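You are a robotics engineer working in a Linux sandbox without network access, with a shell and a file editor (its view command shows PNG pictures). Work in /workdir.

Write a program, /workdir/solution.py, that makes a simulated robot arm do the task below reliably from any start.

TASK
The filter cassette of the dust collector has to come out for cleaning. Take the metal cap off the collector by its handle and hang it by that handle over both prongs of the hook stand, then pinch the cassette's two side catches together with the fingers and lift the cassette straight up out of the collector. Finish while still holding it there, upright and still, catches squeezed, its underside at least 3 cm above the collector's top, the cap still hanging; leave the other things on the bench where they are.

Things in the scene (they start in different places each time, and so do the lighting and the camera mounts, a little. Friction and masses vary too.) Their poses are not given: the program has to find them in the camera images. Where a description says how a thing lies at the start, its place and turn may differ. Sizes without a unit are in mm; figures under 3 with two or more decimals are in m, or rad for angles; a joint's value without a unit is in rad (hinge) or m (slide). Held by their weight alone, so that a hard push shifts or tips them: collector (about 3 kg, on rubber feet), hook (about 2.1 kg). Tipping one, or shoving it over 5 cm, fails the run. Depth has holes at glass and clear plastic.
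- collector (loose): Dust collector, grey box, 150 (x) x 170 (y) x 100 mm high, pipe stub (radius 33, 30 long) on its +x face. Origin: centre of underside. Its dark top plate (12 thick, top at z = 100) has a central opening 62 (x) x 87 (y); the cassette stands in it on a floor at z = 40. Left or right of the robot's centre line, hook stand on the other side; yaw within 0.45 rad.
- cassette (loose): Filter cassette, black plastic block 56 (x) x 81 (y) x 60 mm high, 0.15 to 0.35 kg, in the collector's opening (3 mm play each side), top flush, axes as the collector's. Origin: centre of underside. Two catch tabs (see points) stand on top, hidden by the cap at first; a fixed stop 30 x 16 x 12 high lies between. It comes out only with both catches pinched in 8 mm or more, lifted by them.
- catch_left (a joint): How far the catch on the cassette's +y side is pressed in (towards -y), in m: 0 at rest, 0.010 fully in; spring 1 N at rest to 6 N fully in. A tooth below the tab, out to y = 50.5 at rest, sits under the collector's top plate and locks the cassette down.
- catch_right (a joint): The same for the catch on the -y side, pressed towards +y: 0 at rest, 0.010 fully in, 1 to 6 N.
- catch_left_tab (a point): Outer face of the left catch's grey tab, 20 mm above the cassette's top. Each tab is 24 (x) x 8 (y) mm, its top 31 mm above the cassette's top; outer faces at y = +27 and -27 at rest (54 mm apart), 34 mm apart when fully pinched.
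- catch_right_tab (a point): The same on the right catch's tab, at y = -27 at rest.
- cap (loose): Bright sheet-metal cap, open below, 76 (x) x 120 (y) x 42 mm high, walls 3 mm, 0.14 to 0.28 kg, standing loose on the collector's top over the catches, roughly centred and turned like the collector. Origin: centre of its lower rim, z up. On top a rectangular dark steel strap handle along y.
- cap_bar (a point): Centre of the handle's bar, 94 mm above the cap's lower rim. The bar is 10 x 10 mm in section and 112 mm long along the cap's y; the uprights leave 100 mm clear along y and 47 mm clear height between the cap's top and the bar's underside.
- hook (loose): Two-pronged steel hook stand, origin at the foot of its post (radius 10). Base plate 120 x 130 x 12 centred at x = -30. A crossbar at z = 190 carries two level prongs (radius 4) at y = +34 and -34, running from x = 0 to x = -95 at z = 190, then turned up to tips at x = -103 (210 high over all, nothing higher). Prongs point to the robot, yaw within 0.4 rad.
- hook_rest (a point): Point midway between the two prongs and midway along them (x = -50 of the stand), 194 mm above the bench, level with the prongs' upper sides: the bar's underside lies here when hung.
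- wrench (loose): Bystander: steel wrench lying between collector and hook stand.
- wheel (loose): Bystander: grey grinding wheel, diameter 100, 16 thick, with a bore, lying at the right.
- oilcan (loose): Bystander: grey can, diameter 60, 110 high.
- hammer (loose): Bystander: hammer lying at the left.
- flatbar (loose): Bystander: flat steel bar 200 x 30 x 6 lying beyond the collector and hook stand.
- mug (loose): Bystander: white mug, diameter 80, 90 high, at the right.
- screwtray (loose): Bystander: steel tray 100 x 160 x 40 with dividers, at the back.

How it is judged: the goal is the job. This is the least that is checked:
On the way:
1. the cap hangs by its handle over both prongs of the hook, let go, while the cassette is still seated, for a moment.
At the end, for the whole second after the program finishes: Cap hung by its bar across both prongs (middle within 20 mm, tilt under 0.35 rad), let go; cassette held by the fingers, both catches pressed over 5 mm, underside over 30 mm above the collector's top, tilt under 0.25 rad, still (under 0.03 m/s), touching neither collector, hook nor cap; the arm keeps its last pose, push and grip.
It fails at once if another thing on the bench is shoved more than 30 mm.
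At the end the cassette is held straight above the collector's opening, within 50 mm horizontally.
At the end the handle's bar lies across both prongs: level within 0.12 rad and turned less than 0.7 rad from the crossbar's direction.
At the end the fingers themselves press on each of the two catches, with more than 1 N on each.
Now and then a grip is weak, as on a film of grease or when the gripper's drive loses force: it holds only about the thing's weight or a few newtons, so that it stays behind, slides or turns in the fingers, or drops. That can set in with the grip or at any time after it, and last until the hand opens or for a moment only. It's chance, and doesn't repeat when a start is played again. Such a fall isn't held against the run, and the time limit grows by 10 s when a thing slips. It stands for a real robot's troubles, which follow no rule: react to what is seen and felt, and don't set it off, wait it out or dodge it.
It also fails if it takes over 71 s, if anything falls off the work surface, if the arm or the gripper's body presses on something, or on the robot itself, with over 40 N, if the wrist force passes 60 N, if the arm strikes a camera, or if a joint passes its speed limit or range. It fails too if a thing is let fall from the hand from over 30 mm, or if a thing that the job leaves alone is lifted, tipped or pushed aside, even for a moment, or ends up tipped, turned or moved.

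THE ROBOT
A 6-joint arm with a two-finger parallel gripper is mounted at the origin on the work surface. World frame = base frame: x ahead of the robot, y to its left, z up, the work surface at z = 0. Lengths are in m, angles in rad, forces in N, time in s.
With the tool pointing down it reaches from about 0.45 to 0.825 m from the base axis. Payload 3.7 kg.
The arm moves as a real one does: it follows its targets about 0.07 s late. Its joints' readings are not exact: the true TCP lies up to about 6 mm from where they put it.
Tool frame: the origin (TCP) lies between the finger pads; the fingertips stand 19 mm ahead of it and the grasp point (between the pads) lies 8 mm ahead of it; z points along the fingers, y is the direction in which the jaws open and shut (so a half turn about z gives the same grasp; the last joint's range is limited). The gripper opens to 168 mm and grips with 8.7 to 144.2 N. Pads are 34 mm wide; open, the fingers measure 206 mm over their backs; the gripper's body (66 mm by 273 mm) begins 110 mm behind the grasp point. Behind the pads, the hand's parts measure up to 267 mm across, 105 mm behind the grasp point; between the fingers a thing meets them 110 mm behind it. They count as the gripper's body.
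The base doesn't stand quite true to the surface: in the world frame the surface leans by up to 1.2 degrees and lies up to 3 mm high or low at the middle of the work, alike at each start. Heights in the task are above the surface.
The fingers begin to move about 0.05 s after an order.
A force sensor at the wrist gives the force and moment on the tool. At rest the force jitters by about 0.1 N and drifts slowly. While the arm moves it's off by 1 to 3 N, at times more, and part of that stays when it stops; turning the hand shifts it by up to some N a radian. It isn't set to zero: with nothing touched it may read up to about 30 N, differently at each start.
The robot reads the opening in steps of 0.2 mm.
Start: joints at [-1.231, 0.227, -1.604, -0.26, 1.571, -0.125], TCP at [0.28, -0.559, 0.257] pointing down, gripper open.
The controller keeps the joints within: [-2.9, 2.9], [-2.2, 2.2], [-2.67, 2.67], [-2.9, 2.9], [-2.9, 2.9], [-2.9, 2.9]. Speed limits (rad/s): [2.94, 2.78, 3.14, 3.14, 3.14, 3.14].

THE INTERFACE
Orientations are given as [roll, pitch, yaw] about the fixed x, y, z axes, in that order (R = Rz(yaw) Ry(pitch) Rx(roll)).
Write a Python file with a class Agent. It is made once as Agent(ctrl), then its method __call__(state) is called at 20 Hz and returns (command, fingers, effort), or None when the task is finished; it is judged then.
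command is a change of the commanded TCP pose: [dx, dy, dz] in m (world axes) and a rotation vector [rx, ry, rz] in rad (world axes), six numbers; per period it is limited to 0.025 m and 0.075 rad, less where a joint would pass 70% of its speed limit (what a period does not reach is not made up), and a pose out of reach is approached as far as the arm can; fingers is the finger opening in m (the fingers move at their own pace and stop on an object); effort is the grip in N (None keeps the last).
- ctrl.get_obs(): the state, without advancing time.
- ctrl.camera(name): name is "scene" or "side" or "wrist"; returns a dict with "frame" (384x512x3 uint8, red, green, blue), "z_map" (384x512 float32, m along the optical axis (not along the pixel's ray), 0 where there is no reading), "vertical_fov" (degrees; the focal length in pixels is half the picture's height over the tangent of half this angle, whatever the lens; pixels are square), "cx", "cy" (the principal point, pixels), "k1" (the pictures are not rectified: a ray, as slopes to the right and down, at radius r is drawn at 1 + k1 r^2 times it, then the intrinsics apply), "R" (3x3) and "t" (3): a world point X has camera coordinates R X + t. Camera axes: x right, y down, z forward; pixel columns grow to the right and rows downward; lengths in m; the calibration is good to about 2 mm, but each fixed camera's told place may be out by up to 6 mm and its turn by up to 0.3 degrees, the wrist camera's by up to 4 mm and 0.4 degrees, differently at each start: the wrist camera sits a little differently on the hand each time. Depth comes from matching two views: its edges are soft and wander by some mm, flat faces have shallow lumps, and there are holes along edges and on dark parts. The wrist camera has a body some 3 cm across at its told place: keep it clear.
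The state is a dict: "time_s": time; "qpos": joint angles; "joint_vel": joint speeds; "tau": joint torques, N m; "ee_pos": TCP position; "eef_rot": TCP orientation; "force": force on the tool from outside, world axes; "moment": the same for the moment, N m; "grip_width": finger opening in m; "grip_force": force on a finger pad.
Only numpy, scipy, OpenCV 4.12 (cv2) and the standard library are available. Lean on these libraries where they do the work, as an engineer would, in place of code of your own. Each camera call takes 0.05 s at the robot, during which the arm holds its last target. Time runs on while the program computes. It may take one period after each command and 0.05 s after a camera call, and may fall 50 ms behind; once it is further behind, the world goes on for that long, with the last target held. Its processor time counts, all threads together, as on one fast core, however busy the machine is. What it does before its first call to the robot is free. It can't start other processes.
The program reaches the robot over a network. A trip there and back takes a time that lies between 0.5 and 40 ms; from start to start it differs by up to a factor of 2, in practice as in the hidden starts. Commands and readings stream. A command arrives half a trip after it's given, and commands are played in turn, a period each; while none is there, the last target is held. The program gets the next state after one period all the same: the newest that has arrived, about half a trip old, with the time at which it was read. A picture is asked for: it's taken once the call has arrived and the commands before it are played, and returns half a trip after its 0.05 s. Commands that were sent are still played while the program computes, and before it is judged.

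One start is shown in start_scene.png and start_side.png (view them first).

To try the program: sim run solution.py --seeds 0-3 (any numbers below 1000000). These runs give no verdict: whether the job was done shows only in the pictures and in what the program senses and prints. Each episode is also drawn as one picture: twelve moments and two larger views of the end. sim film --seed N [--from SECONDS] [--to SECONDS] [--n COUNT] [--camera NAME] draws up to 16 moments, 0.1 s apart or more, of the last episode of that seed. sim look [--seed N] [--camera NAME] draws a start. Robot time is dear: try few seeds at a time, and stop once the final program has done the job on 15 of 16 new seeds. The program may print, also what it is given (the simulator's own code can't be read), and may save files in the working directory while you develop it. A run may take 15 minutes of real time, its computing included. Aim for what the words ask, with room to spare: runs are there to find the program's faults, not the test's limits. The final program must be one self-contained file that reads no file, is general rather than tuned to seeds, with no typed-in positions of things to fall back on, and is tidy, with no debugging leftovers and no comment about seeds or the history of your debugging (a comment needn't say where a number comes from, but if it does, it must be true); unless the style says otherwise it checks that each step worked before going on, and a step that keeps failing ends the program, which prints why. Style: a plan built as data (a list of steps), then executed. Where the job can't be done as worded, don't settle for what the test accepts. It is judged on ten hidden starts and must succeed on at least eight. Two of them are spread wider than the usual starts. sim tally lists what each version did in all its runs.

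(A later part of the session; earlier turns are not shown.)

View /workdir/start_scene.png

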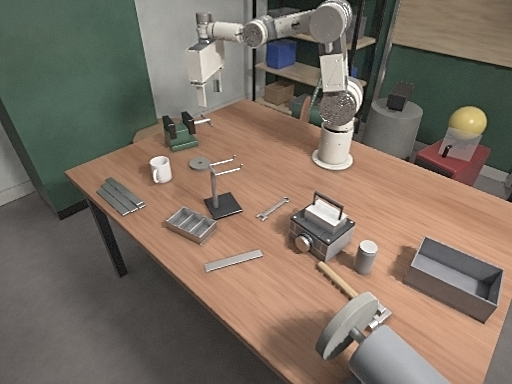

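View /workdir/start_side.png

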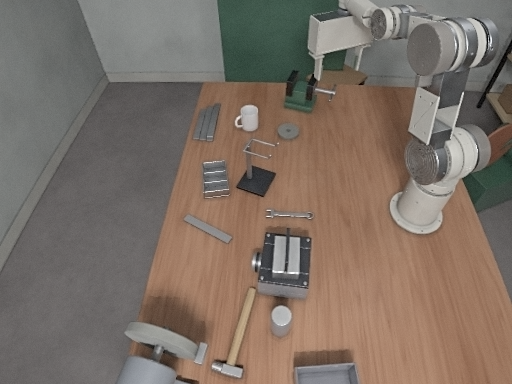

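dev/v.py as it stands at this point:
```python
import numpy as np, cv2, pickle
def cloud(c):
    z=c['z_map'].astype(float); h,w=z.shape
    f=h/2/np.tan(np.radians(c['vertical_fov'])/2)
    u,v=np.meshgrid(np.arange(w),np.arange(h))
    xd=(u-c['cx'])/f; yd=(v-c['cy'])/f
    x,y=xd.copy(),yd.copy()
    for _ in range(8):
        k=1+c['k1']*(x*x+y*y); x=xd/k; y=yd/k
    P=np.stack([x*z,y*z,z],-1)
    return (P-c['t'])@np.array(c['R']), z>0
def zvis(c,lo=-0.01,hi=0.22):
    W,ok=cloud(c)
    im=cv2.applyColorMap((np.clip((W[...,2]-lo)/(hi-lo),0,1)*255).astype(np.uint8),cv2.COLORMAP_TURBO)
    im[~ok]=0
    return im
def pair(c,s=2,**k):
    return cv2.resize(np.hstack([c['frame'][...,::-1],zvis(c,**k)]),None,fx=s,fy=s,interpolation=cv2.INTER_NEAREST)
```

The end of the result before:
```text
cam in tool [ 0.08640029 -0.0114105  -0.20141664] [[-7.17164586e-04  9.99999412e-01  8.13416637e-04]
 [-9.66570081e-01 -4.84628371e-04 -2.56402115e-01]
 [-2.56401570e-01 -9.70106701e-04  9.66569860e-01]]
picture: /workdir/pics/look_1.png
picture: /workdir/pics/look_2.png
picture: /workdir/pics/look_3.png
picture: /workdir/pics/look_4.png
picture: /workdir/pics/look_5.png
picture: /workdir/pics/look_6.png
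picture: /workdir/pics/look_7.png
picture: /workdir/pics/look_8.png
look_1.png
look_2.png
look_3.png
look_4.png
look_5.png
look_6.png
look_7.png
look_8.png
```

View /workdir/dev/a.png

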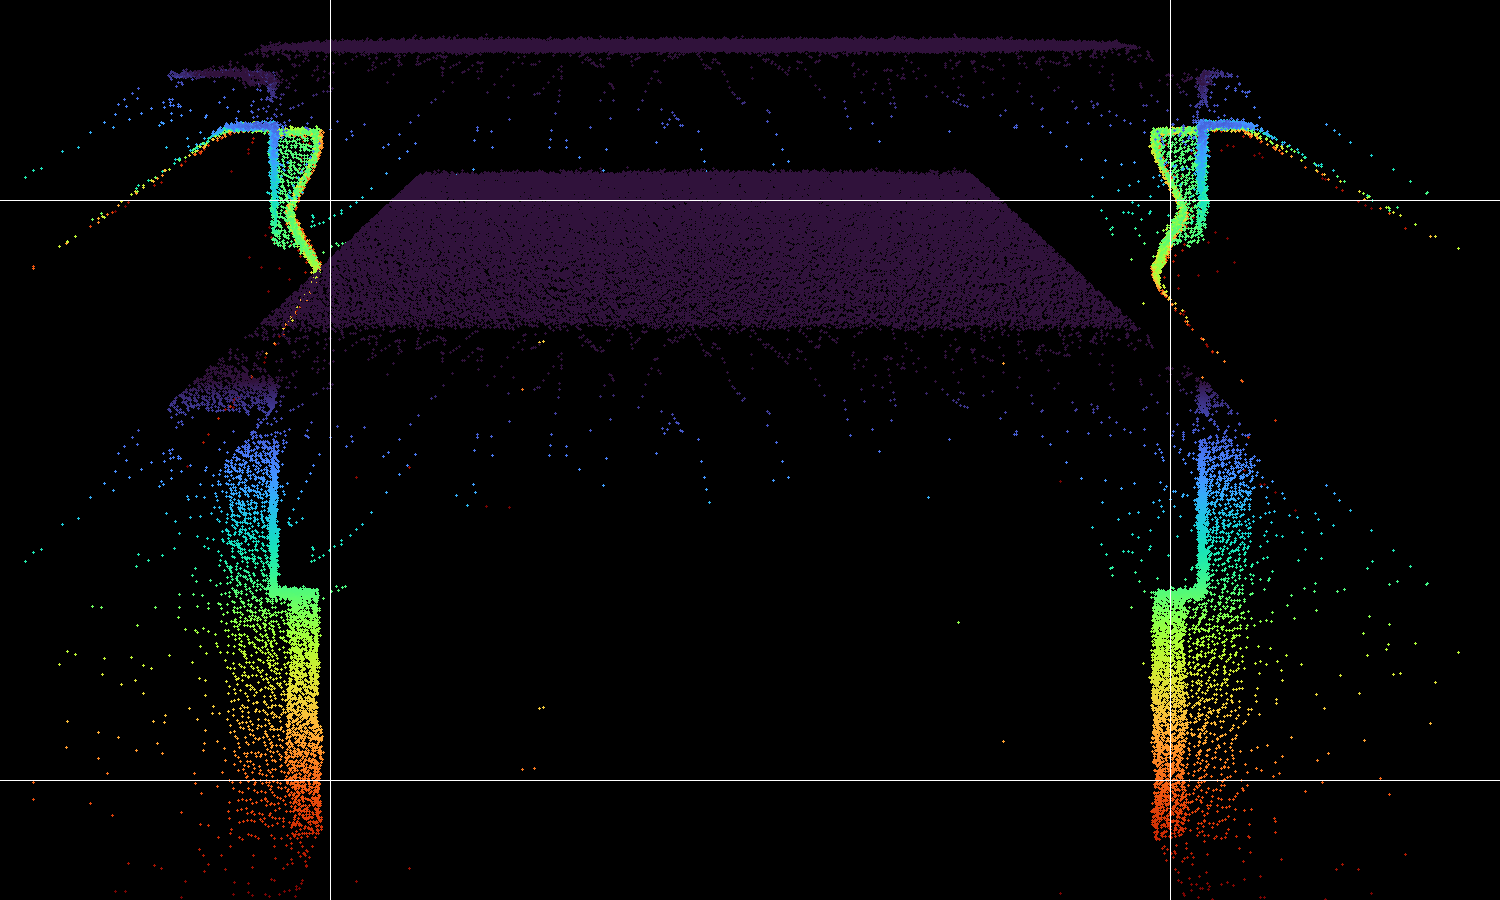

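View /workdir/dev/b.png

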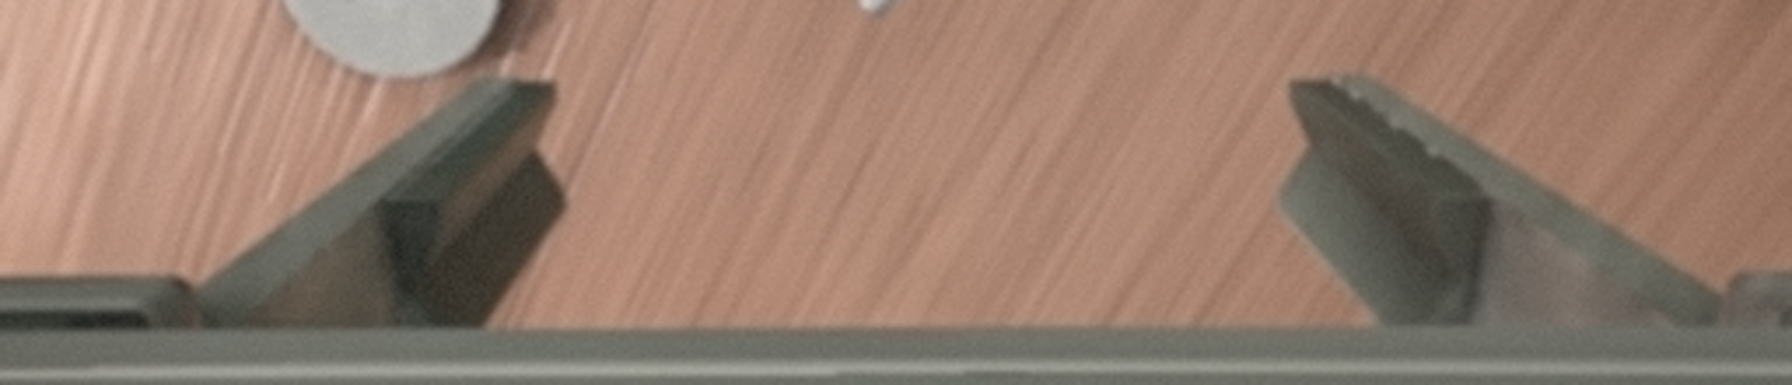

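```bash
cd /workdir; python3 -c "
import cv2,numpy as np
I=[cv2.imread('pics/look_%d.png'%i) for i in range(1,9)];print(I[0].shape)
cv2.imwrite('dev/a.png',np.vstack([np.hstack(I[:4]),np.hstack(I[4:])]))"
```

View /workdir/dev/a.png

```text
(384, 512, 3)
```

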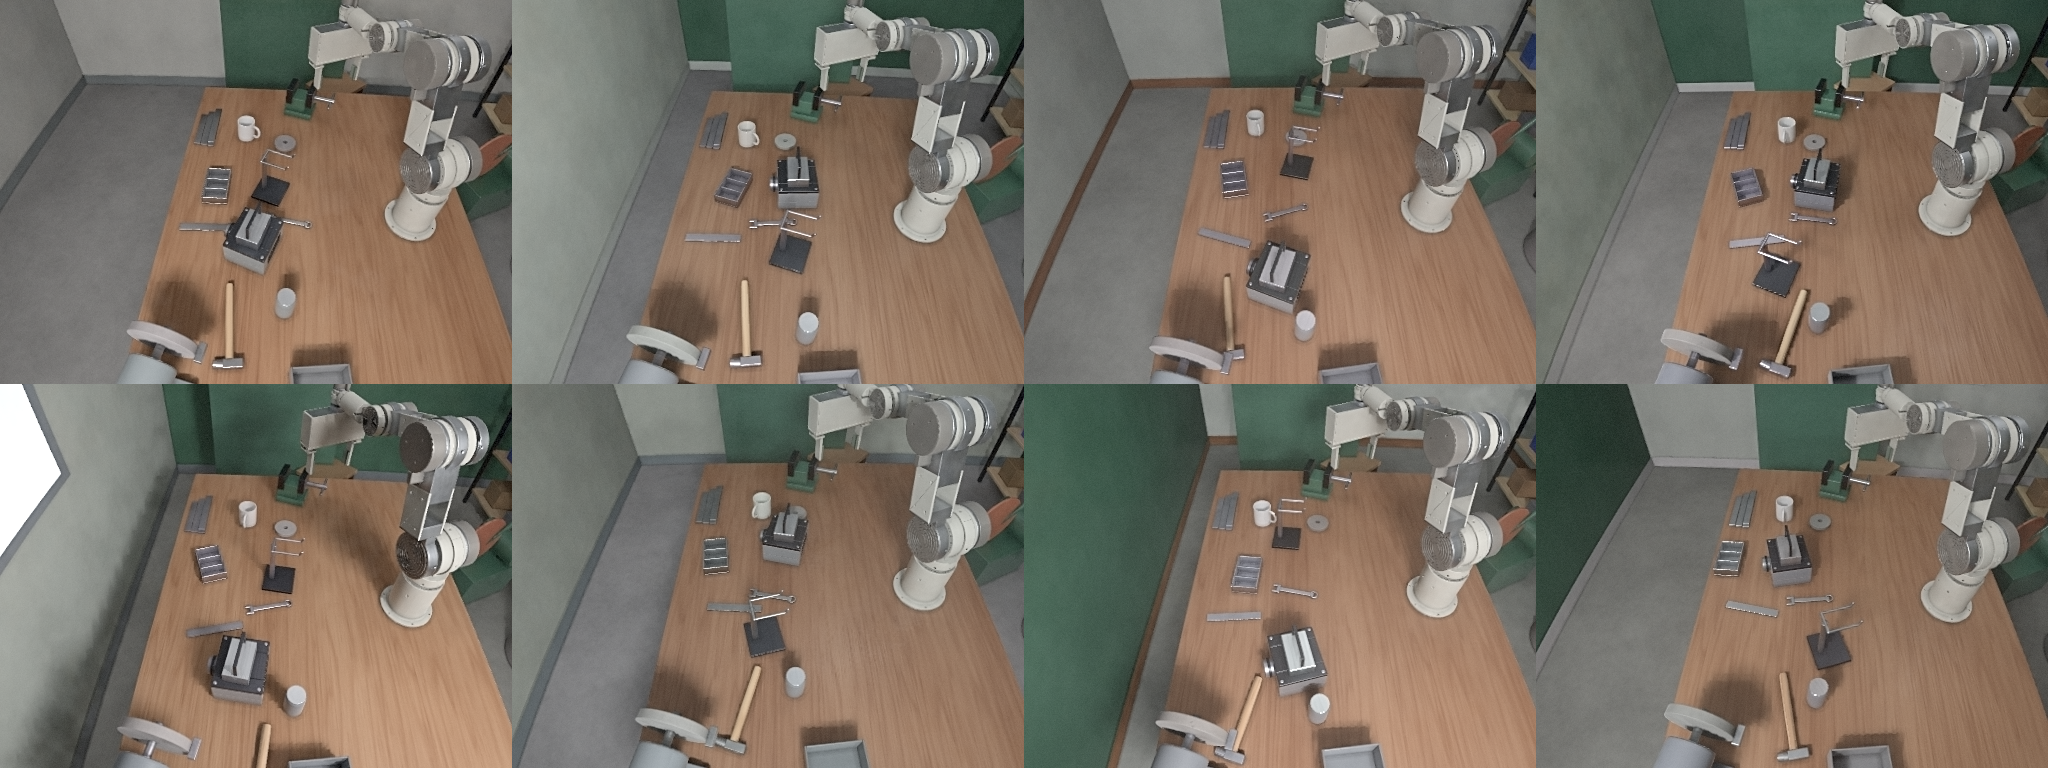

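```bash
cd /workdir/dev; cat > probe1.py <<'E'
import numpy as np, cv2, pickle, glob
from scipy.spatial.transform import Rotation as Ro
def cloud(c):
    z=c['z_map'].astype(float); h,w=z.shape
    f=h/2/np.tan(np.radians(c['vertical_fov'])/2)
    u,v=np.meshgrid(np.arange(w),np.arange(h))
    xd=(u-c['cx'])/f; yd=(v-c['cy'])/f
    x,y=xd.copy(),yd.copy()
    for _ in range(5):
        k=1+c['k1']*(x*x+y*y); x=xd/k; y=yd/k
    P=np.stack([x*z,y*z,z],-1)
    return ((P-c['t'])@np.array(c['R']))[z>0]
def plane(P):
    Q=P[(np.abs(P[:,2])<0.03)&(P[:,0]>0.2)&(P[:,0]<0.9)&(np.abs(P[:,1])<0.6)][::5]
    A=np.c_[Q[:,:2],np.ones(len(Q))];m=np.ones(len(Q),bool)
    for t in (0.01,0.006,0.004,0.003):
        c=np.linalg.lstsq(A[m],Q[m,2],rcond=None)[0]; m=np.abs(A@c-Q[:,2])<t
    return c
def coarse(cs):
    PP=[]
    for c in cs:
        P=cloud(c);pl=plane(P);print('plane',pl);P[:,2]-=P[:,:2]@pl[:2]+pl[2];PP.append(P)
    P=np.vstack(PP);P=P[(P[:,0]>0.3)&(P[:,0]<0.8)&(np.abs(P[:,1])<0.42)]
    Q=P[np.abs(P[:,2]-0.142)<0.006]
    H,ex,ey=np.histogram2d(Q[:,0],Q[:,1],bins=[np.arange(.3,.8,.005),np.arange(-.42,.42,.005)])
    H=cv2.GaussianBlur((H>0).astype(np.float32),(0,0),6);i,j=np.unravel_index(H.argmax(),H.shape)
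    c=np.array([ex[i],ey[j]]);Q=P[(np.abs(P[:,2]-0.1)<0.006)&(np.linalg.norm(P[:,:2]-c,axis=1)<0.12)]
    r=cv2.minAreaRect(Q[:,:2].astype(np.float32)*1000);print(r)
    cy=(np.radians(r[2])+np.pi/4)%(np.pi/2)-np.pi/4
    Q=P[(np.abs(P[:,2]-0.195)<0.02)&(np.linalg.norm(P[:,:2]-c,axis=1)>0.12)]
    Q=Q[np.linalg.norm(Q[:,:2]-np.median(Q[:,:2],0),axis=1)<0.1]
    h=cv2.minAreaRect(Q[:,:2].astype(np.float32)*1000);print(h)
    hy=(np.radians(h[2])+np.pi/4)%(np.pi/2)-np.pi/4
    return np.array(r[0])/1000,cy,np.array(h[0])/1000,hy
class Agent:
    def __init__(s, ctrl):
        s.c=ctrl;s.g=s.run();s.log=[];s.pics=[]
    def __call__(s, st):
        s.st=st; r=next(s.g,None); s.log.append((st,r))
        if r is None: pickle.dump((s.pics,s.log),open('/workdir/dev/p1_%d.pkl'%len(glob.glob('/workdir/dev/p1_*')),'wb'))
        return r
    def snap(s,n):
        c=s.c.camera(n);s.pics.append((n,c,s.st));return c
    def move(s,p,yaw,T,w=0.168):
        R=Ro.from_euler('xyz',[np.pi,0,yaw]);dp=p-s.st['ee_pos'];dr=(R*Ro.from_euler('xyz',s.st['eef_rot']).inv()).as_rotvec()
        n=int(T*20);u=np.linspace(0,1,n+1);d=np.diff(10*u**3-15*u**4+6*u**5)
        for k in d: yield np.r_[dp*k,dr*k],w,40
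        for k in range(8):
            yield np.zeros(6),w,40
            print(np.round((p-s.st['ee_pos'])*1000,1),end='')
        print(s.st['time_s'],s.st['qpos'].round(2),s.st['force'].round(1))
    def run(s):
        c,cy,h,hy=coarse([s.snap('scene'),s.snap('side')]);s.snap('wrist')
        yield np.zeros(6),0.168,40
        def at(c,yaw,back,z): return np.r_[c-back*np.array([np.cos(yaw),np.sin(yaw)]),z]
        yield from s.move(np.r_[0.35,-0.5,0.32],-1.1,0.7)
        y=hy-np.pi/2
        yield from s.move(at(h,y,0.05,0.3),y,2.5);s.snap('wrist')
        yield from s.move(at(h,y,0.03,0.26),y,0.7);s.snap('wrist')
        y=cy-np.pi/2
        yield from s.move(at(c,y,0.05,0.29),y,2.0);s.snap('wrist')
        yield from s.move(at(c,y,0.0,0.25),y,0.7,0.06);s.snap('wrist')
E
python3 -c "
from probe1 import *
d=pickle.load(open(glob.glob('p0*')[0],'rb'));print(coarse([d['scene'],d['side']]))"; cd ..; sim run dev/probe1.py --seeds 0-1
```

```text
plane [ 0.00917007  0.00227252 -0.01005732]
plane [ 0.00555622 -0.00135848 -0.00446804]
((471.5065612792969, -148.64340209960938), (157.8460235595703, 195.23300170898438), 22.647804260253906)
((390.5145568847656, 327.0862121582031), (72.22270965576172, 113.56639099121094), 89.2504653930664)
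(array([ 0.47150656, -0.1486434 ]), np.float64(0.39527875268862944), array([0.39051456, 0.32708621]), np.float64(-0.013081846748632664))
seed 0: ran (10.55 s)
  peaks (forces smoothed over 0.04 s; joint_speed as a share of its limit): {'wrist_N': 3.74, 'joint_speed': 0.4}
  printed:
    plane [0.00428437 0.00240717 0.00172207]
    plane [ 0.00325618  0.00168808 -0.00782049]
    ((434.0408935546875, 147.14779663085938), (173.0445556640625, 155.22616577148438), 62.527679443359375)
    ((530.39794921875, -110.00115966796875), (65.08809661865234, 76.44165802001953), 17.430503845214844)
    [-2.3 -0.7 -2.7][-1.7 -0.7 -1.9][-0.9 -0.1 -1.3][-0.1  0.4 -0.7][ 0.4  0.7 -0.2][ 0.7  0.8 -0. ][0.8 0.8 0. ][0.8 0.8 0.1]1.3917 [-1.09  0.15 -1.5  -0.08  1.57  0.01] [ 2.6  5.1 -8.5]
    [-0.6 -0.3 -0.2][-0.6 -0.3 -0.3][-0.6 -0.3 -0.3][-0.7 -0.3 -0.3][-0.7 -0.3 -0.4][-0.7 -0.3 -0.4][-0.7 -0.3 -0.3][-0.7 -0.3 -0.3]4.2917 [-0.27 -0.12 -1.83 -0.15  1.57  1.  ] [ 2.6  5.1 -8.7]
    [ 0.4 -0.   1.4][0.2 0.  1.1][0.1 0.  0.8][0.1 0.  0.5][ 0.1 -0.   0.3][ 0.  -0.   0.2][ 0.  -0.1  0.1][ 0.  -0.1  0.1]5.475 [-0.3  -0.06 -1.91 -0.28  1.57  0.96] [ 2.7  5.1 -8.6]
    [ 0.2 -0.5 -0.2][ 0.1 -0.5 -0.1][ 0.1 -0.5 -0.1][ 0.1 -0.4 -0.1][ 0.  -0.3 -0.1][-0.  -0.3 -0.1][-0.1 -0.3 -0.1][-0.1 -0.3 -0.1]7.9583 [ 0.24 -0.19 -1.92 -0.17  1.57  2.29] [ 3.2  4.8 -8.7]
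    [ 0.   1.  -0.3][-0.1  0.9 -0.3][-0.1  0.6 -0. ][0.1 0.3 0.3][0.2 0.1 0.5][0.2 0.  0.5][ 0.2 -0.   0.5][ 0.2 -0.   0.5]9.15 [ 0.16 -0.28 -2.12 -0.27  1.57  2.21] [ 3.   4.7 -8.6]
seed 1: ran (10.44 s)
  peaks (forces smoothed over 0.04 s; joint_speed as a share of its limit): {'wrist_N': 3.74, 'joint_speed': 0.54}
  printed:
    plane [ 0.00917007  0.00227252 -0.01005732]
    plane [ 0.00555622 -0.00135848 -0.00446804]
    ((471.5065612792969, -148.64340209960938), (157.8460235595703, 195.23300170898438), 22.647804260253906)
    ((390.5145568847656, 327.0862121582031), (72.22270965576172, 113.56639099121094), 89.2504653930664)
    [-2.2 -0.8 -2.4][-1.5 -0.5 -1.7][-0.6  0.1 -1.1][ 0.1  0.5 -0.5][ 0.5  0.8 -0.2][0.7 0.8 0. ][0.8 0.8 0.1][0.8 0.8 0.1]1.35 [-1.09  0.15 -1.5  -0.08  1.57  0.01] [ 1.  -4.9 -2.1]
    [ 3.9 93.8 -2.5][ 3.8 93.8 -2.6][ 3.8 93.8 -2.6][ 3.7 93.8 -2.7][ 3.7 93.8 -2.8][ 3.6 93.7 -2.9][ 3.6 93.7 -2.9][ 3.5 93.7 -2.9]4.25 [ 0.47 -0.24 -1.93 -0.12  1.57  2.05] [ 0.5 -5.  -2.3]
    [ 1.6 -1.   4. ][ 1.  -0.9  2.5][ 0.4 -0.6  0.8][-0.1 -0.4 -0.6][-0.4 -0.2 -1.2][-0.5 -0.1 -1.4][-0.5 -0.1 -1.4][-0.5 -0.1 -1.4]5.425 [ 0.59 -0.06 -1.91 -0.28  1.57  2.18] [ 0.7 -4.8 -2.3]
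    [ 1.  -0.2  1.8][ 0.9 -0.4  1.7][ 0.9 -0.6  1.7][ 0.8 -0.7  1.6][ 0.7 -0.7  1.6][ 0.7 -0.7  1.6][ 0.7 -0.7  1.7][ 0.6 -0.7  1.8]7.8917 [-0.39 -0.29 -2.01 -0.15  1.57  0.79] [ 0.8 -4.9 -2.2]
    [0.6 1.1 2.1][0.3 1.  1.3][0.1 0.8 0.2][-0.1  0.6 -0.6][-0.2  0.5 -1. ][-0.2  0.4 -1. ][-0.2  0.4 -1. ][-0.3  0.4 -1. ]9.0667 [-0.46 -0.16 -2.03 -0.3   1.57  0.71] [ 0.6 -4.8 -2.2]
seed 0 drawn, picture: /workdir/pics/film_4_0.png
seed 1 drawn, picture: /workdir/pics/film_4_1.png
2 run
```

```bash
cd /workdir/dev; python3 -c "
from v import *
for k in (0,1):
    pics,log=pickle.load(open('p1_%d.pkl'%k,'rb'))
    ims=[pair(p[1],2)[:600] for p in pics[3:]]
    cv2.imwrite('ab'[k]+'.png',np.vstack([ims[0],ims[2],ims[3]]))
"
```

View /workdir/dev/a.png

View /workdir/dev/b.png

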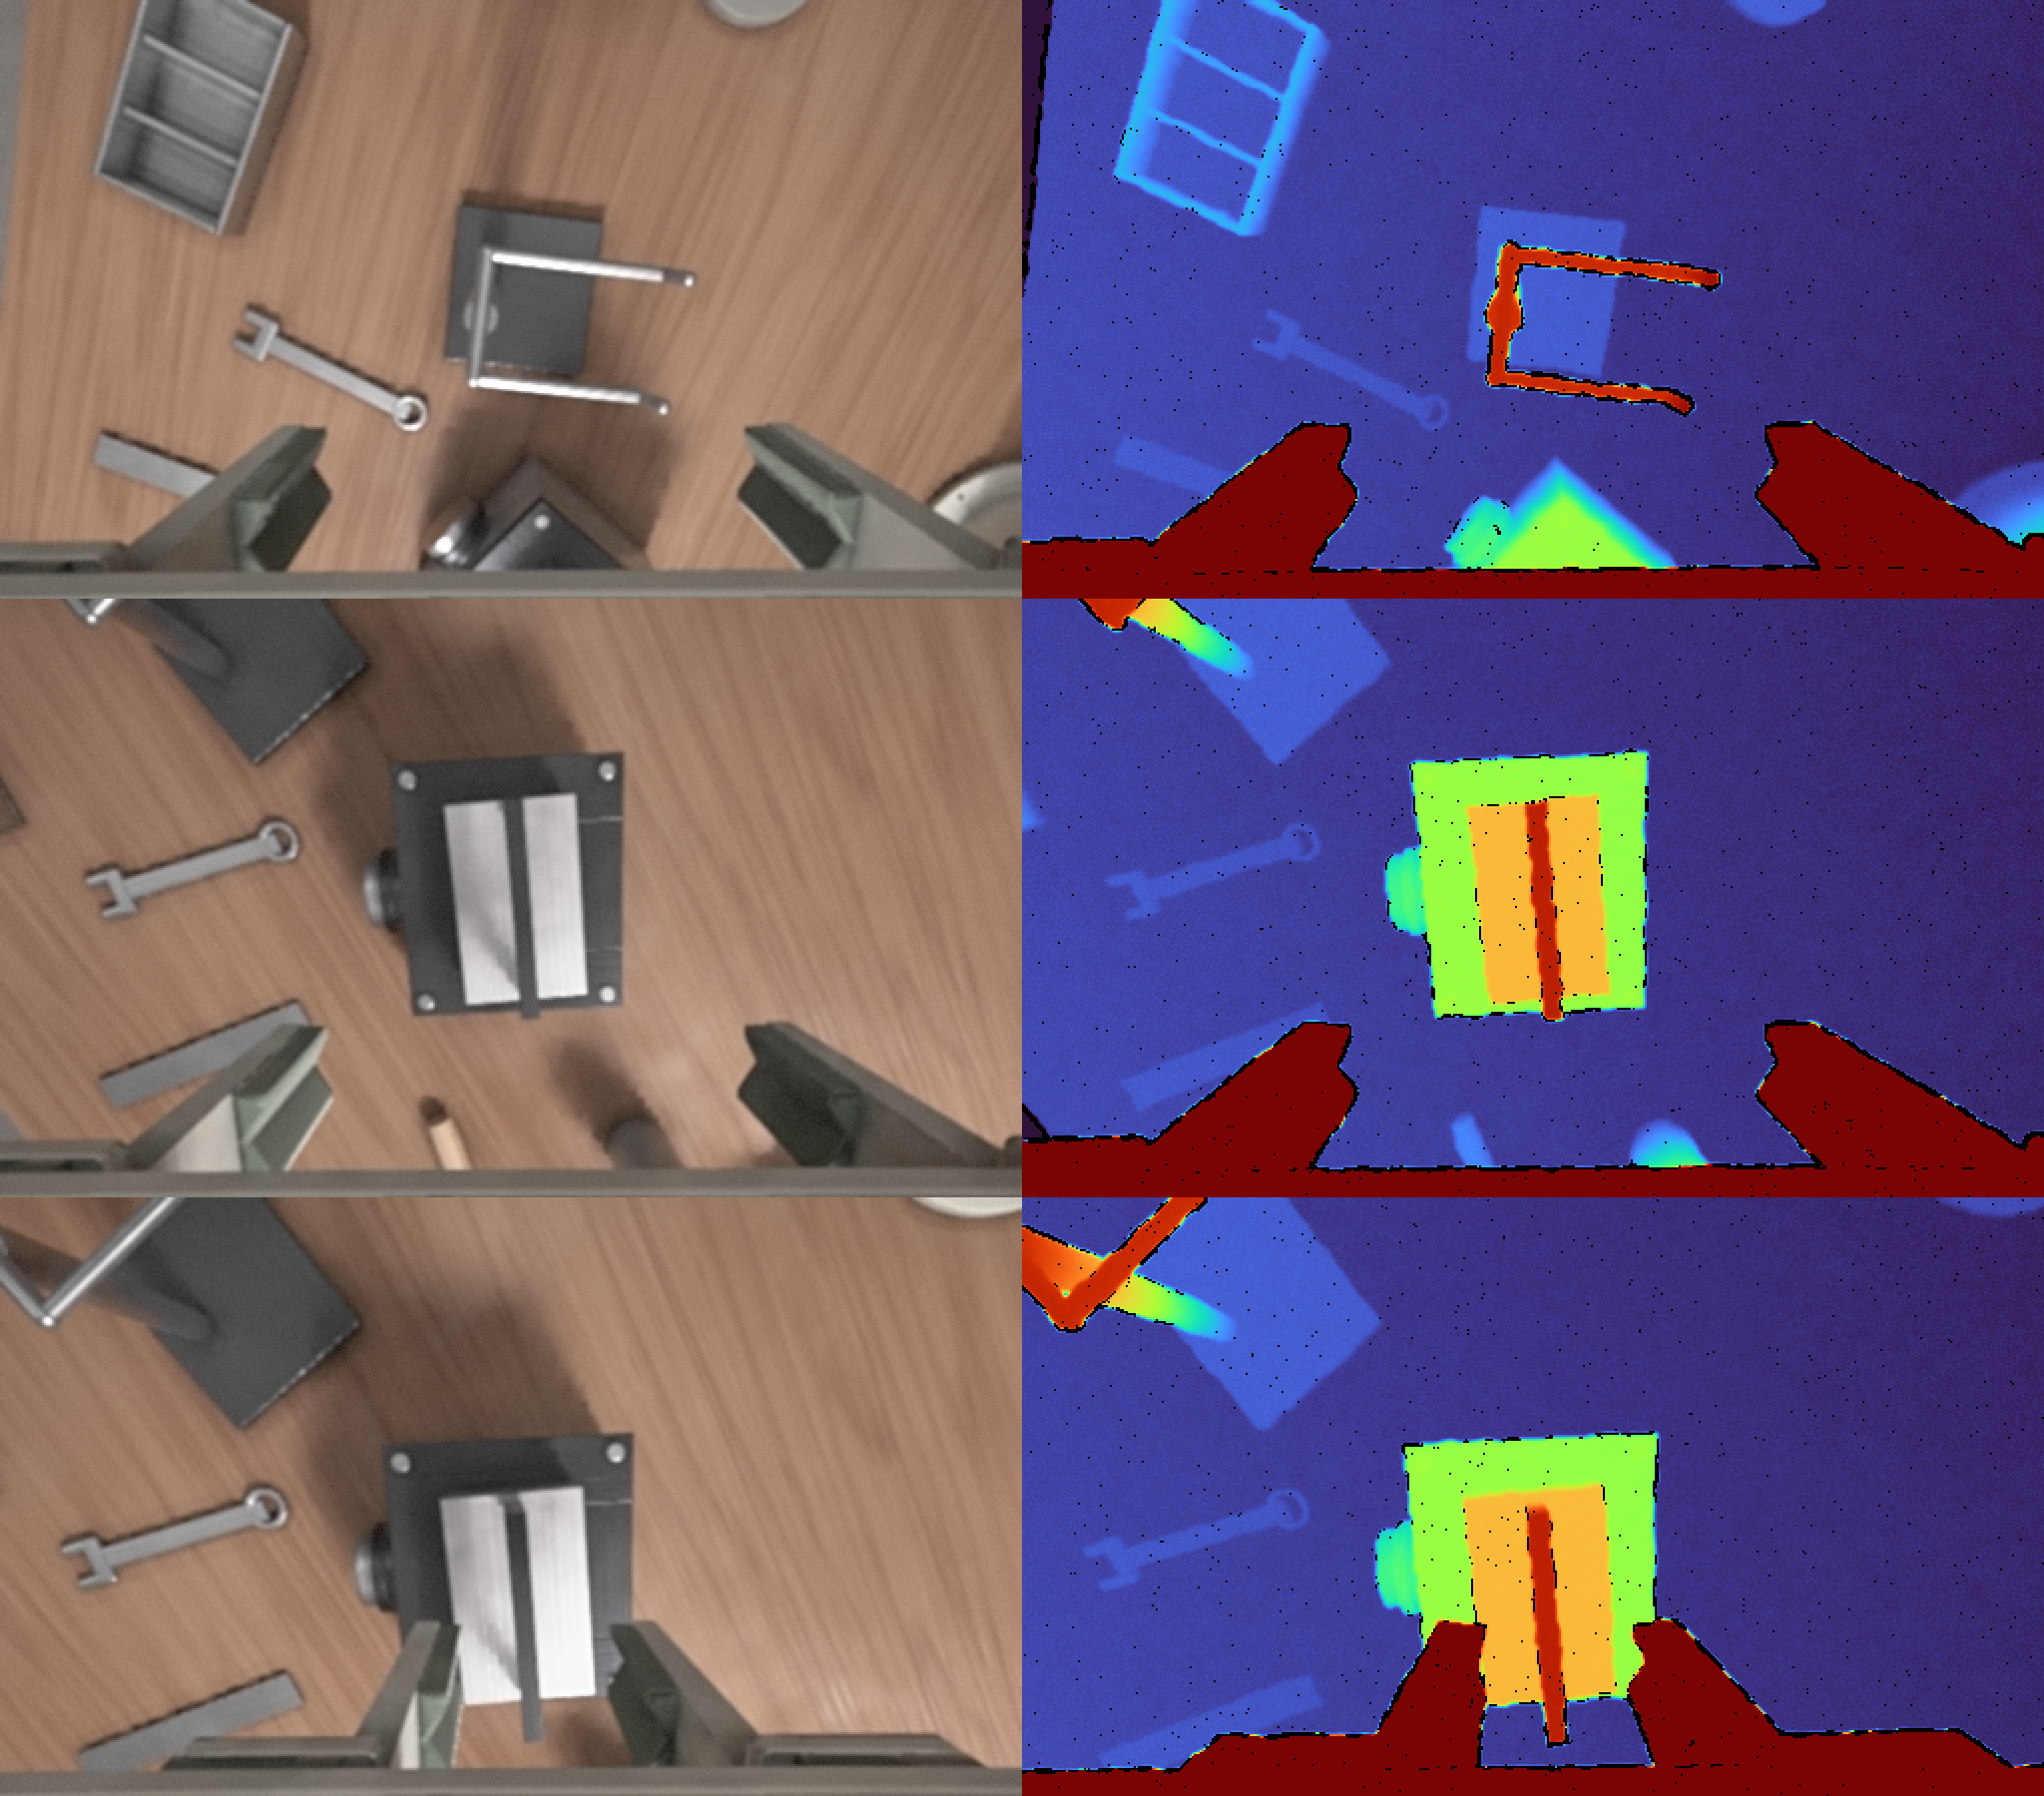

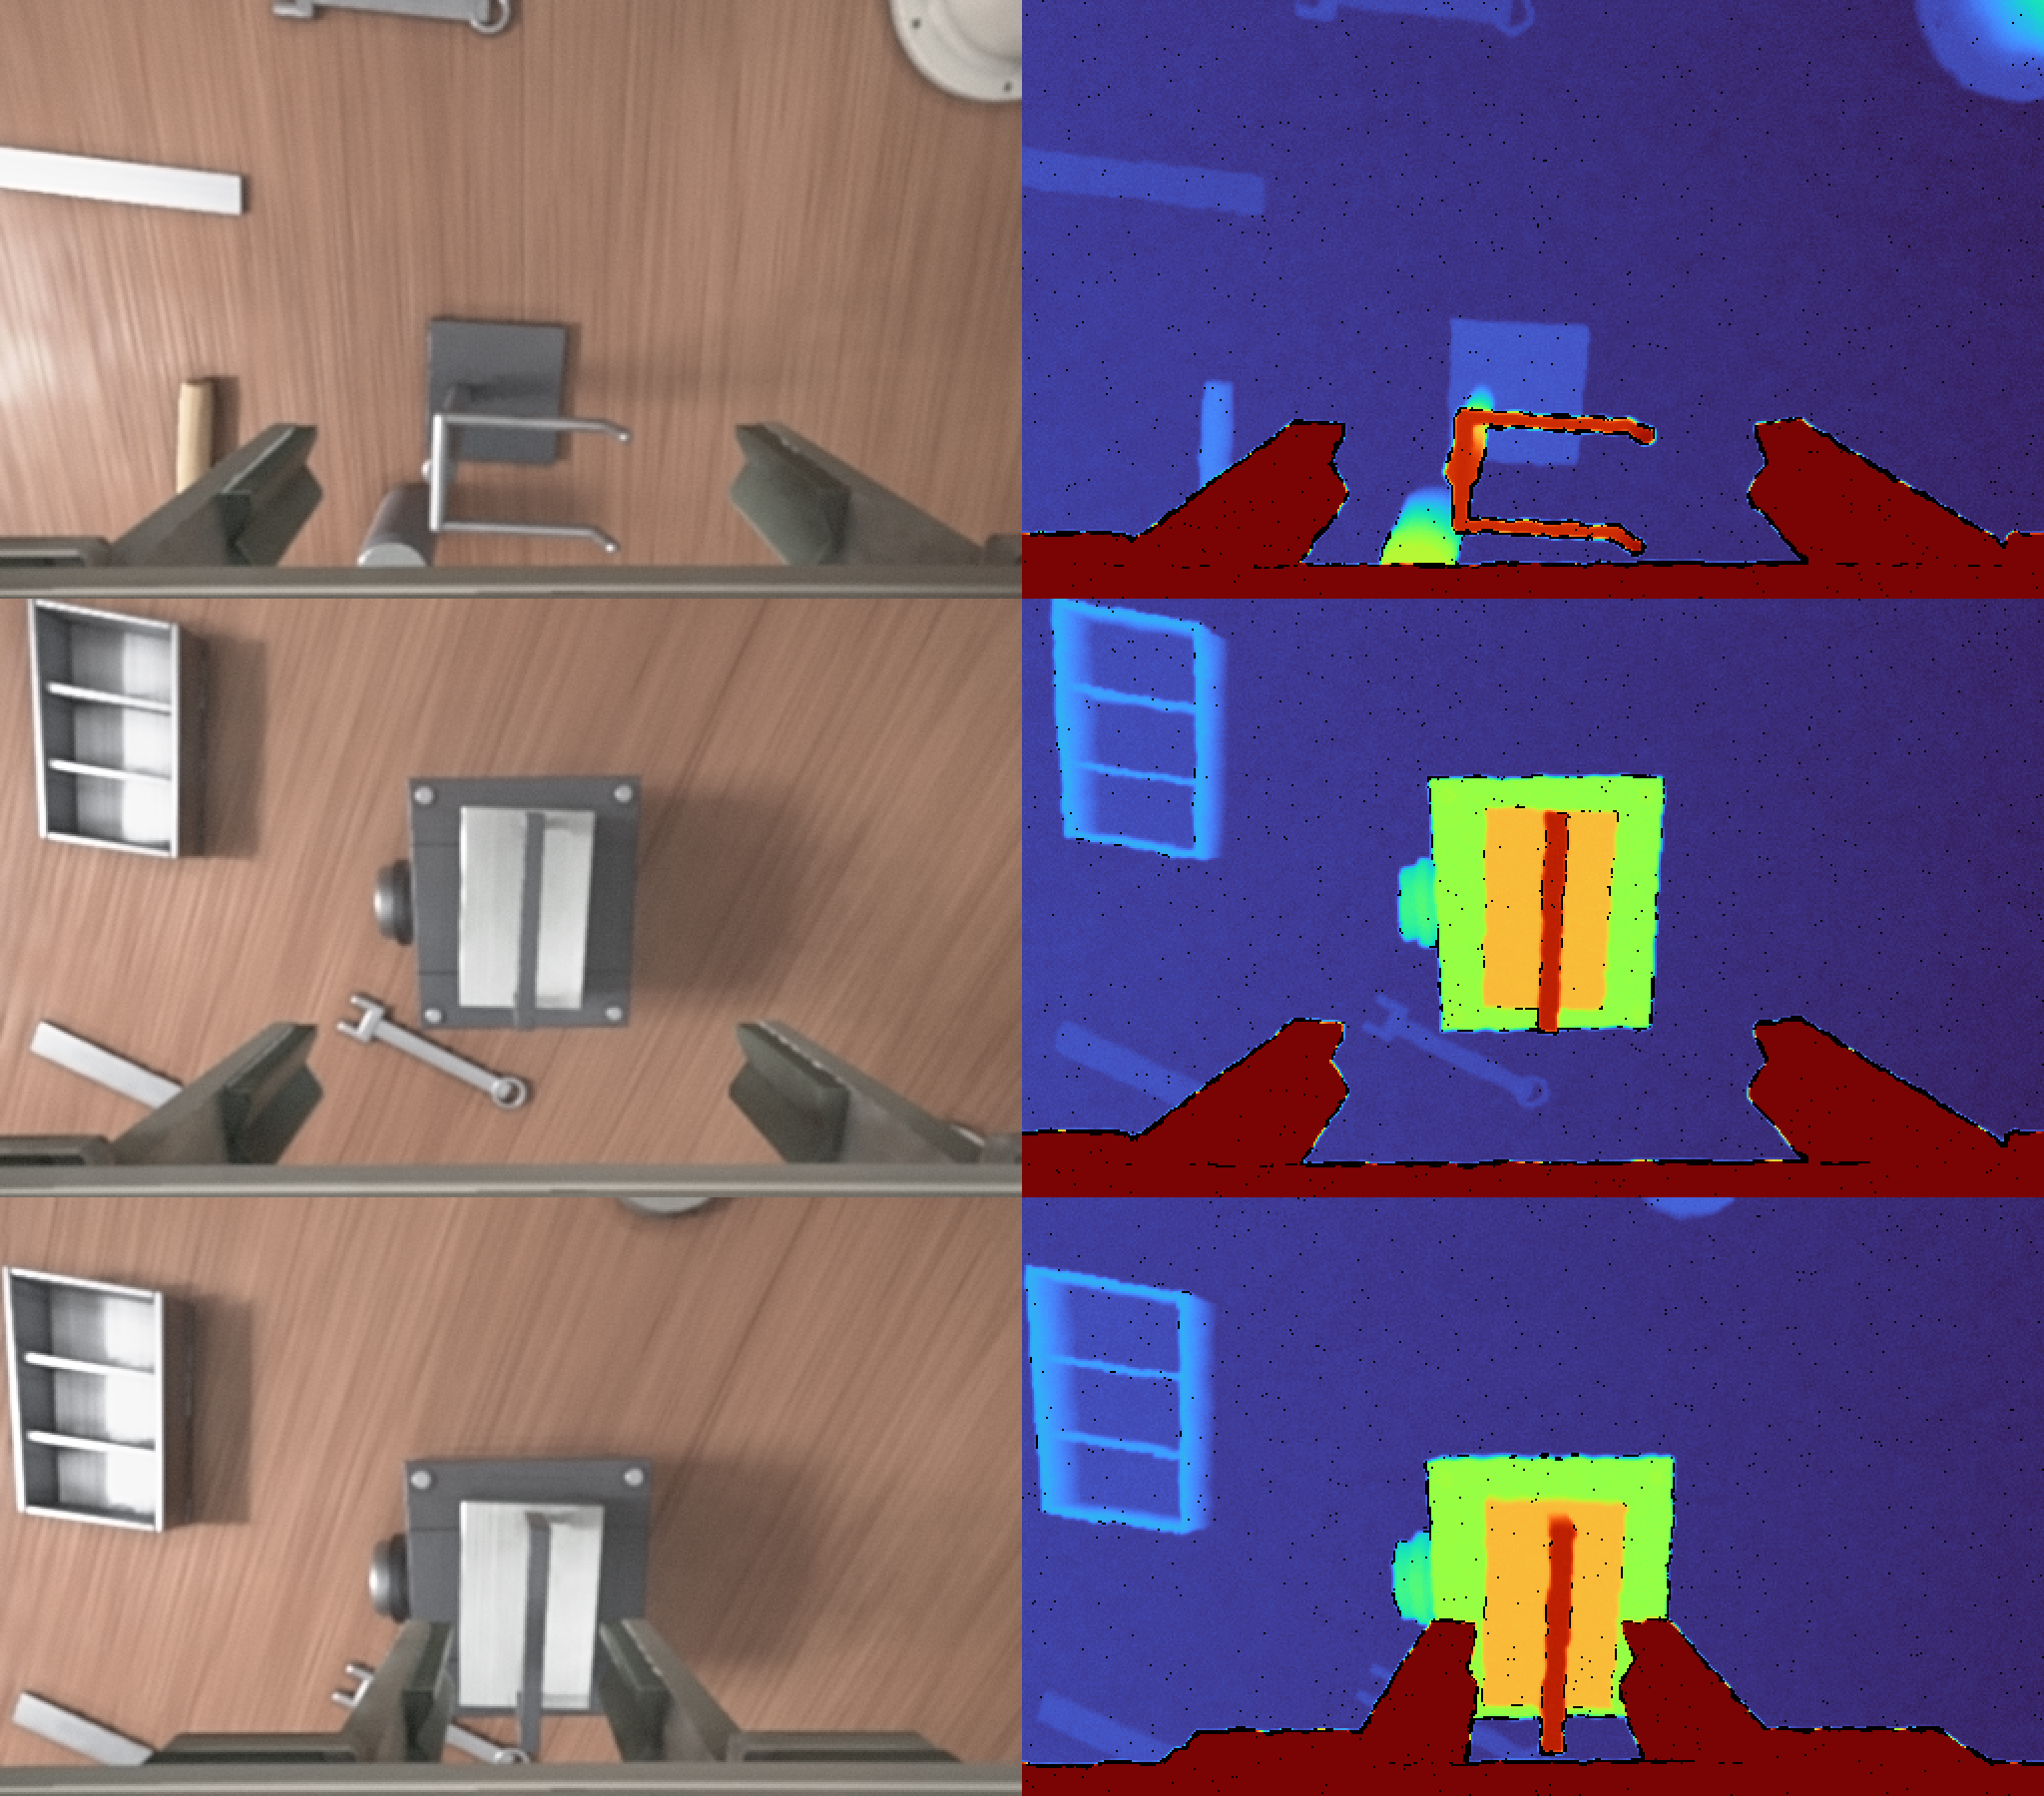

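```bash
cd /workdir/dev; cat > t1.py <<'E'
from v import *
from probe1 import plane
from scipy.spatial.transform import Rotation as Ro
np.set_printoptions(precision=4,suppress=True,linewidth=150)
Q=[];X=[]
for k in (0,1):
    pics,log=pickle.load(open('p1_%d.pkl'%k,'rb'))
    for st,_ in log: Q.append(st['qpos']);X.append(st['ee_pos'])
    for n,c,st in pics[2:]:
        R=Ro.from_euler('xyz',st['eef_rot']).as_matrix()
        W,ok=cloud(c);T=(W[ok]-st['ee_pos'])@R*1000
        w=st['grip_width']*500
        out=[]
        for s in(-1,1):
            a=T.copy();a[:,1]=a[:,1]*s-w
            inner=a[(a[:,2]>-80)&(a[:,2]<-55)&(np.abs(a[:,0])<9)&(np.abs(a[:,1]-9)<8)]
            front=a[(a[:,2]>-75)&(a[:,2]<-20)&(np.abs(a[:,0]-17)<8)&(np.abs(a[:,1]-14.5)<2)]
            yi=np.median(inner[:,1]) if len(inner) else 9
            top=a[(np.abs(a[:,2]+44)<8)&(a[:,0]>4)&(a[:,0]<12)&(np.abs(a[:,1]-yi+3.5)<1.2)]
            pad=a[(a[:,2]>-35)&(a[:,2]<8)&(a[:,1]<yi-1.5)&(a[:,1]>-8)&(np.abs(a[:,0])<13)]
            from scipy.optimize import least_squares as ls
            r=ls(lambda p:p[0]-p[1]*np.abs(pad[:,0]-p[2])-pad[:,1],[6,.4,0],loss='cauchy',f_scale=.5).x if len(pad)>20 else None
            out.append((len(inner),round(yi,2),len(front),np.median(front[:,0]).round(2),len(top),np.median(top[:,2]).round(2),r))
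        body=T[(np.abs(T[:,1])<40)&(T[:,2]<-108)&(T[:,2]>-130)]
        print(k,round(w),out[0],out[1],np.median(body[:,0]).round(2),'plane',plane(W[ok]))
Q=np.array(Q);X=np.array(X)
rad=X[:,0]*np.cos(Q[:,0])+X[:,1]*np.sin(Q[:,0]);lat=-X[:,0]*np.sin(Q[:,0])+X[:,1]*np.cos(Q[:,0])
print('lat',lat.mean(),lat.std())
a=Q[:,1];b=Q[:,1]-Q[:,2]
A=np.c_[np.sin(a),np.cos(a),np.sin(b),np.cos(b),np.ones(len(a))]
for y in(rad,X[:,2]):
    r=np.linalg.lstsq(A,y,rcond=None);print(r[0],np.sqrt(r[1]/len(a)))
pics,log=pickle.load(open('p1_0.pkl','rb'))
F=np.array([s['force'] for s,_ in log]);print((F-F[0]).round(1)[::4].T)
E
python3 t1.py 2>&1 | grep -v Warn | sed 's/np.float64//g'
```

```text
0 84 (340, (7.2), 279, (14.2), 48, (-47.85), array([ 4.3226,  0.4412, -2.793 ])) (400, (10.05), 288, (14.67), 47, (-46.7), array([ 6.3476,  0.4343, -2.5416])) 30.32 plane [0.014  0.006  0.0001]
0 84 (340, (7.36), 295, (14.11), 45, (-47.74), array([ 4.5054,  0.4666, -2.6841])) (405, (10.1), 286, (14.55), 50, (-46.44), array([ 6.2414,  0.4492, -2.6545])) 30.31 plane [ 0.0141  0.0056 -0.0045]
0 84 (349, (7.26), 287, (14.11), 51, (-47.73), array([ 4.3025,  0.4393, -2.7336])) (414, (10.08), 298, (14.68), 53, (-46.66), array([ 6.3294,  0.4502, -2.5262])) 30.27 plane [ 0.0143  0.0054 -0.0046]
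0 84 (333, (7.2), 288, (14.24), 56, (-47.89), array([ 4.259 ,  0.4398, -2.8091])) (406, (10.15), 304, (14.62), 50, (-46.72), array([ 6.4187,  0.441 , -2.3233])) 30.31 plane [ 0.0142  0.0006 -0.0048]
0 30 (119, (7.16), 256, (14.26), 51, (-47.47), array([3.3159, 0.1768, 5.8968])) (209, (10.15), 308, (14.44), 53, (-47.23), array([ 6.5341,  0.4063, -2.2089])) 30.31 plane [ 0.0143  0.0006 -0.0048]
1 84 (308, (11.09), 285, (14.56), 51, (-46.92), array([ 8.425 ,  0.4737, -2.1532])) (302, (6.27), 203, (14.89), 53, (-46.49), array([ 2.8235,  0.471 , -1.9336])) 30.85 plane [ 0.01    0.0045 -0.0004]
1 84 (291, (11.1), 283, (14.56), 47, (-46.96), array([ 8.2328,  0.4545, -2.3268])) (312, (6.32), 195, (14.97), 46, (-46.19), array([ 2.6036,  0.4476, -1.8287])) 30.82 plane [ 0.0094  0.0039 -0.0045]
1 84 (301, (11.1), 286, (14.52), 54, (-46.94), array([ 8.5424,  0.4859, -1.9771])) (309, (6.4), 199, (15.0), 50, (-46.51), array([ 2.7064,  0.4625, -1.9777])) 30.84 plane [ 0.0093  0.0038 -0.0046]
1 84 (292, (11.07), 290, (14.59), 52, (-46.88), array([ 8.2064,  0.4471, -2.2537])) (304, (6.35), 195, (15.01), 54, (-46.36), array([ 2.7216,  0.4727, -2.1412])) 30.86 plane [ 0.0101  0.005  -0.0032]
1 30 (110, (10.98), 292, (14.81), 52, (-46.79), array([ 5.6482,  0.2254, -4.2217])) (156, (6.21), 227, (14.73), 48, (-46.51), array([ 2.5742,  0.3903, -2.1795])) 30.84 plane [ 0.01    0.0052 -0.0028]
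lat 0.07789434776760114 0.00027125089281418067
[ 0.3341 -0.0036  0.3153  0.0046  0.2448] [0.0007]
[-0.0004  0.3317 -0.0084  0.3294  0.0269] [0.0006]
[[ 0.  -0.8 -1.7  1.1  1.5 -0.3 -0.  -0.  -0.3  0.1 -0.1 -0.2 -0.   0.   0.1  0.5  0.2  0.   0.2 -0.  -0.1 -0.3  0.1  0.3 -0.4  0.   0.1  0.3  0.3
  -0.1  0.2 -0.1  0.4  0.   0.  -0.   0.6  0.6  0.7  1.6  0.5 -0.3  0.4  0.3]
 [ 0.  -0.9 -0.4  0.6  1.2 -0.1 -0.  -0.7 -0.9 -0.8 -1.3  0.  -0.3 -0.1  0.4  0.4  0.8  0.6  0.2 -0.  -0.1  0.2  0.6 -0.2 -0.4  0.   0.  -0.5 -0.5
  -1.4 -0.7 -0.6 -0.6  0.2  0.7  0.6 -0.3 -0.3 -0.1  0.9  0.  -1.8 -0.4 -0.2]
 [ 0.  -0.3 -1.5  1.4  1.3 -0.3 -0.1  0.3 -0.2 -0.2  0.1 -0.7 -0.2  0.1  0.7 -0.   0.3 -0.6 -0.1 -0.   0.1 -0.2  1.  -0.6 -1.  -0.1  0.   0.  -0.1
   0.1 -0.2 -0.1 -0.5  0.5  0.2  0.1 -0.1 -0.2 -0.   1.2 -0.1 -1.  -0.1 -0.1]]
```

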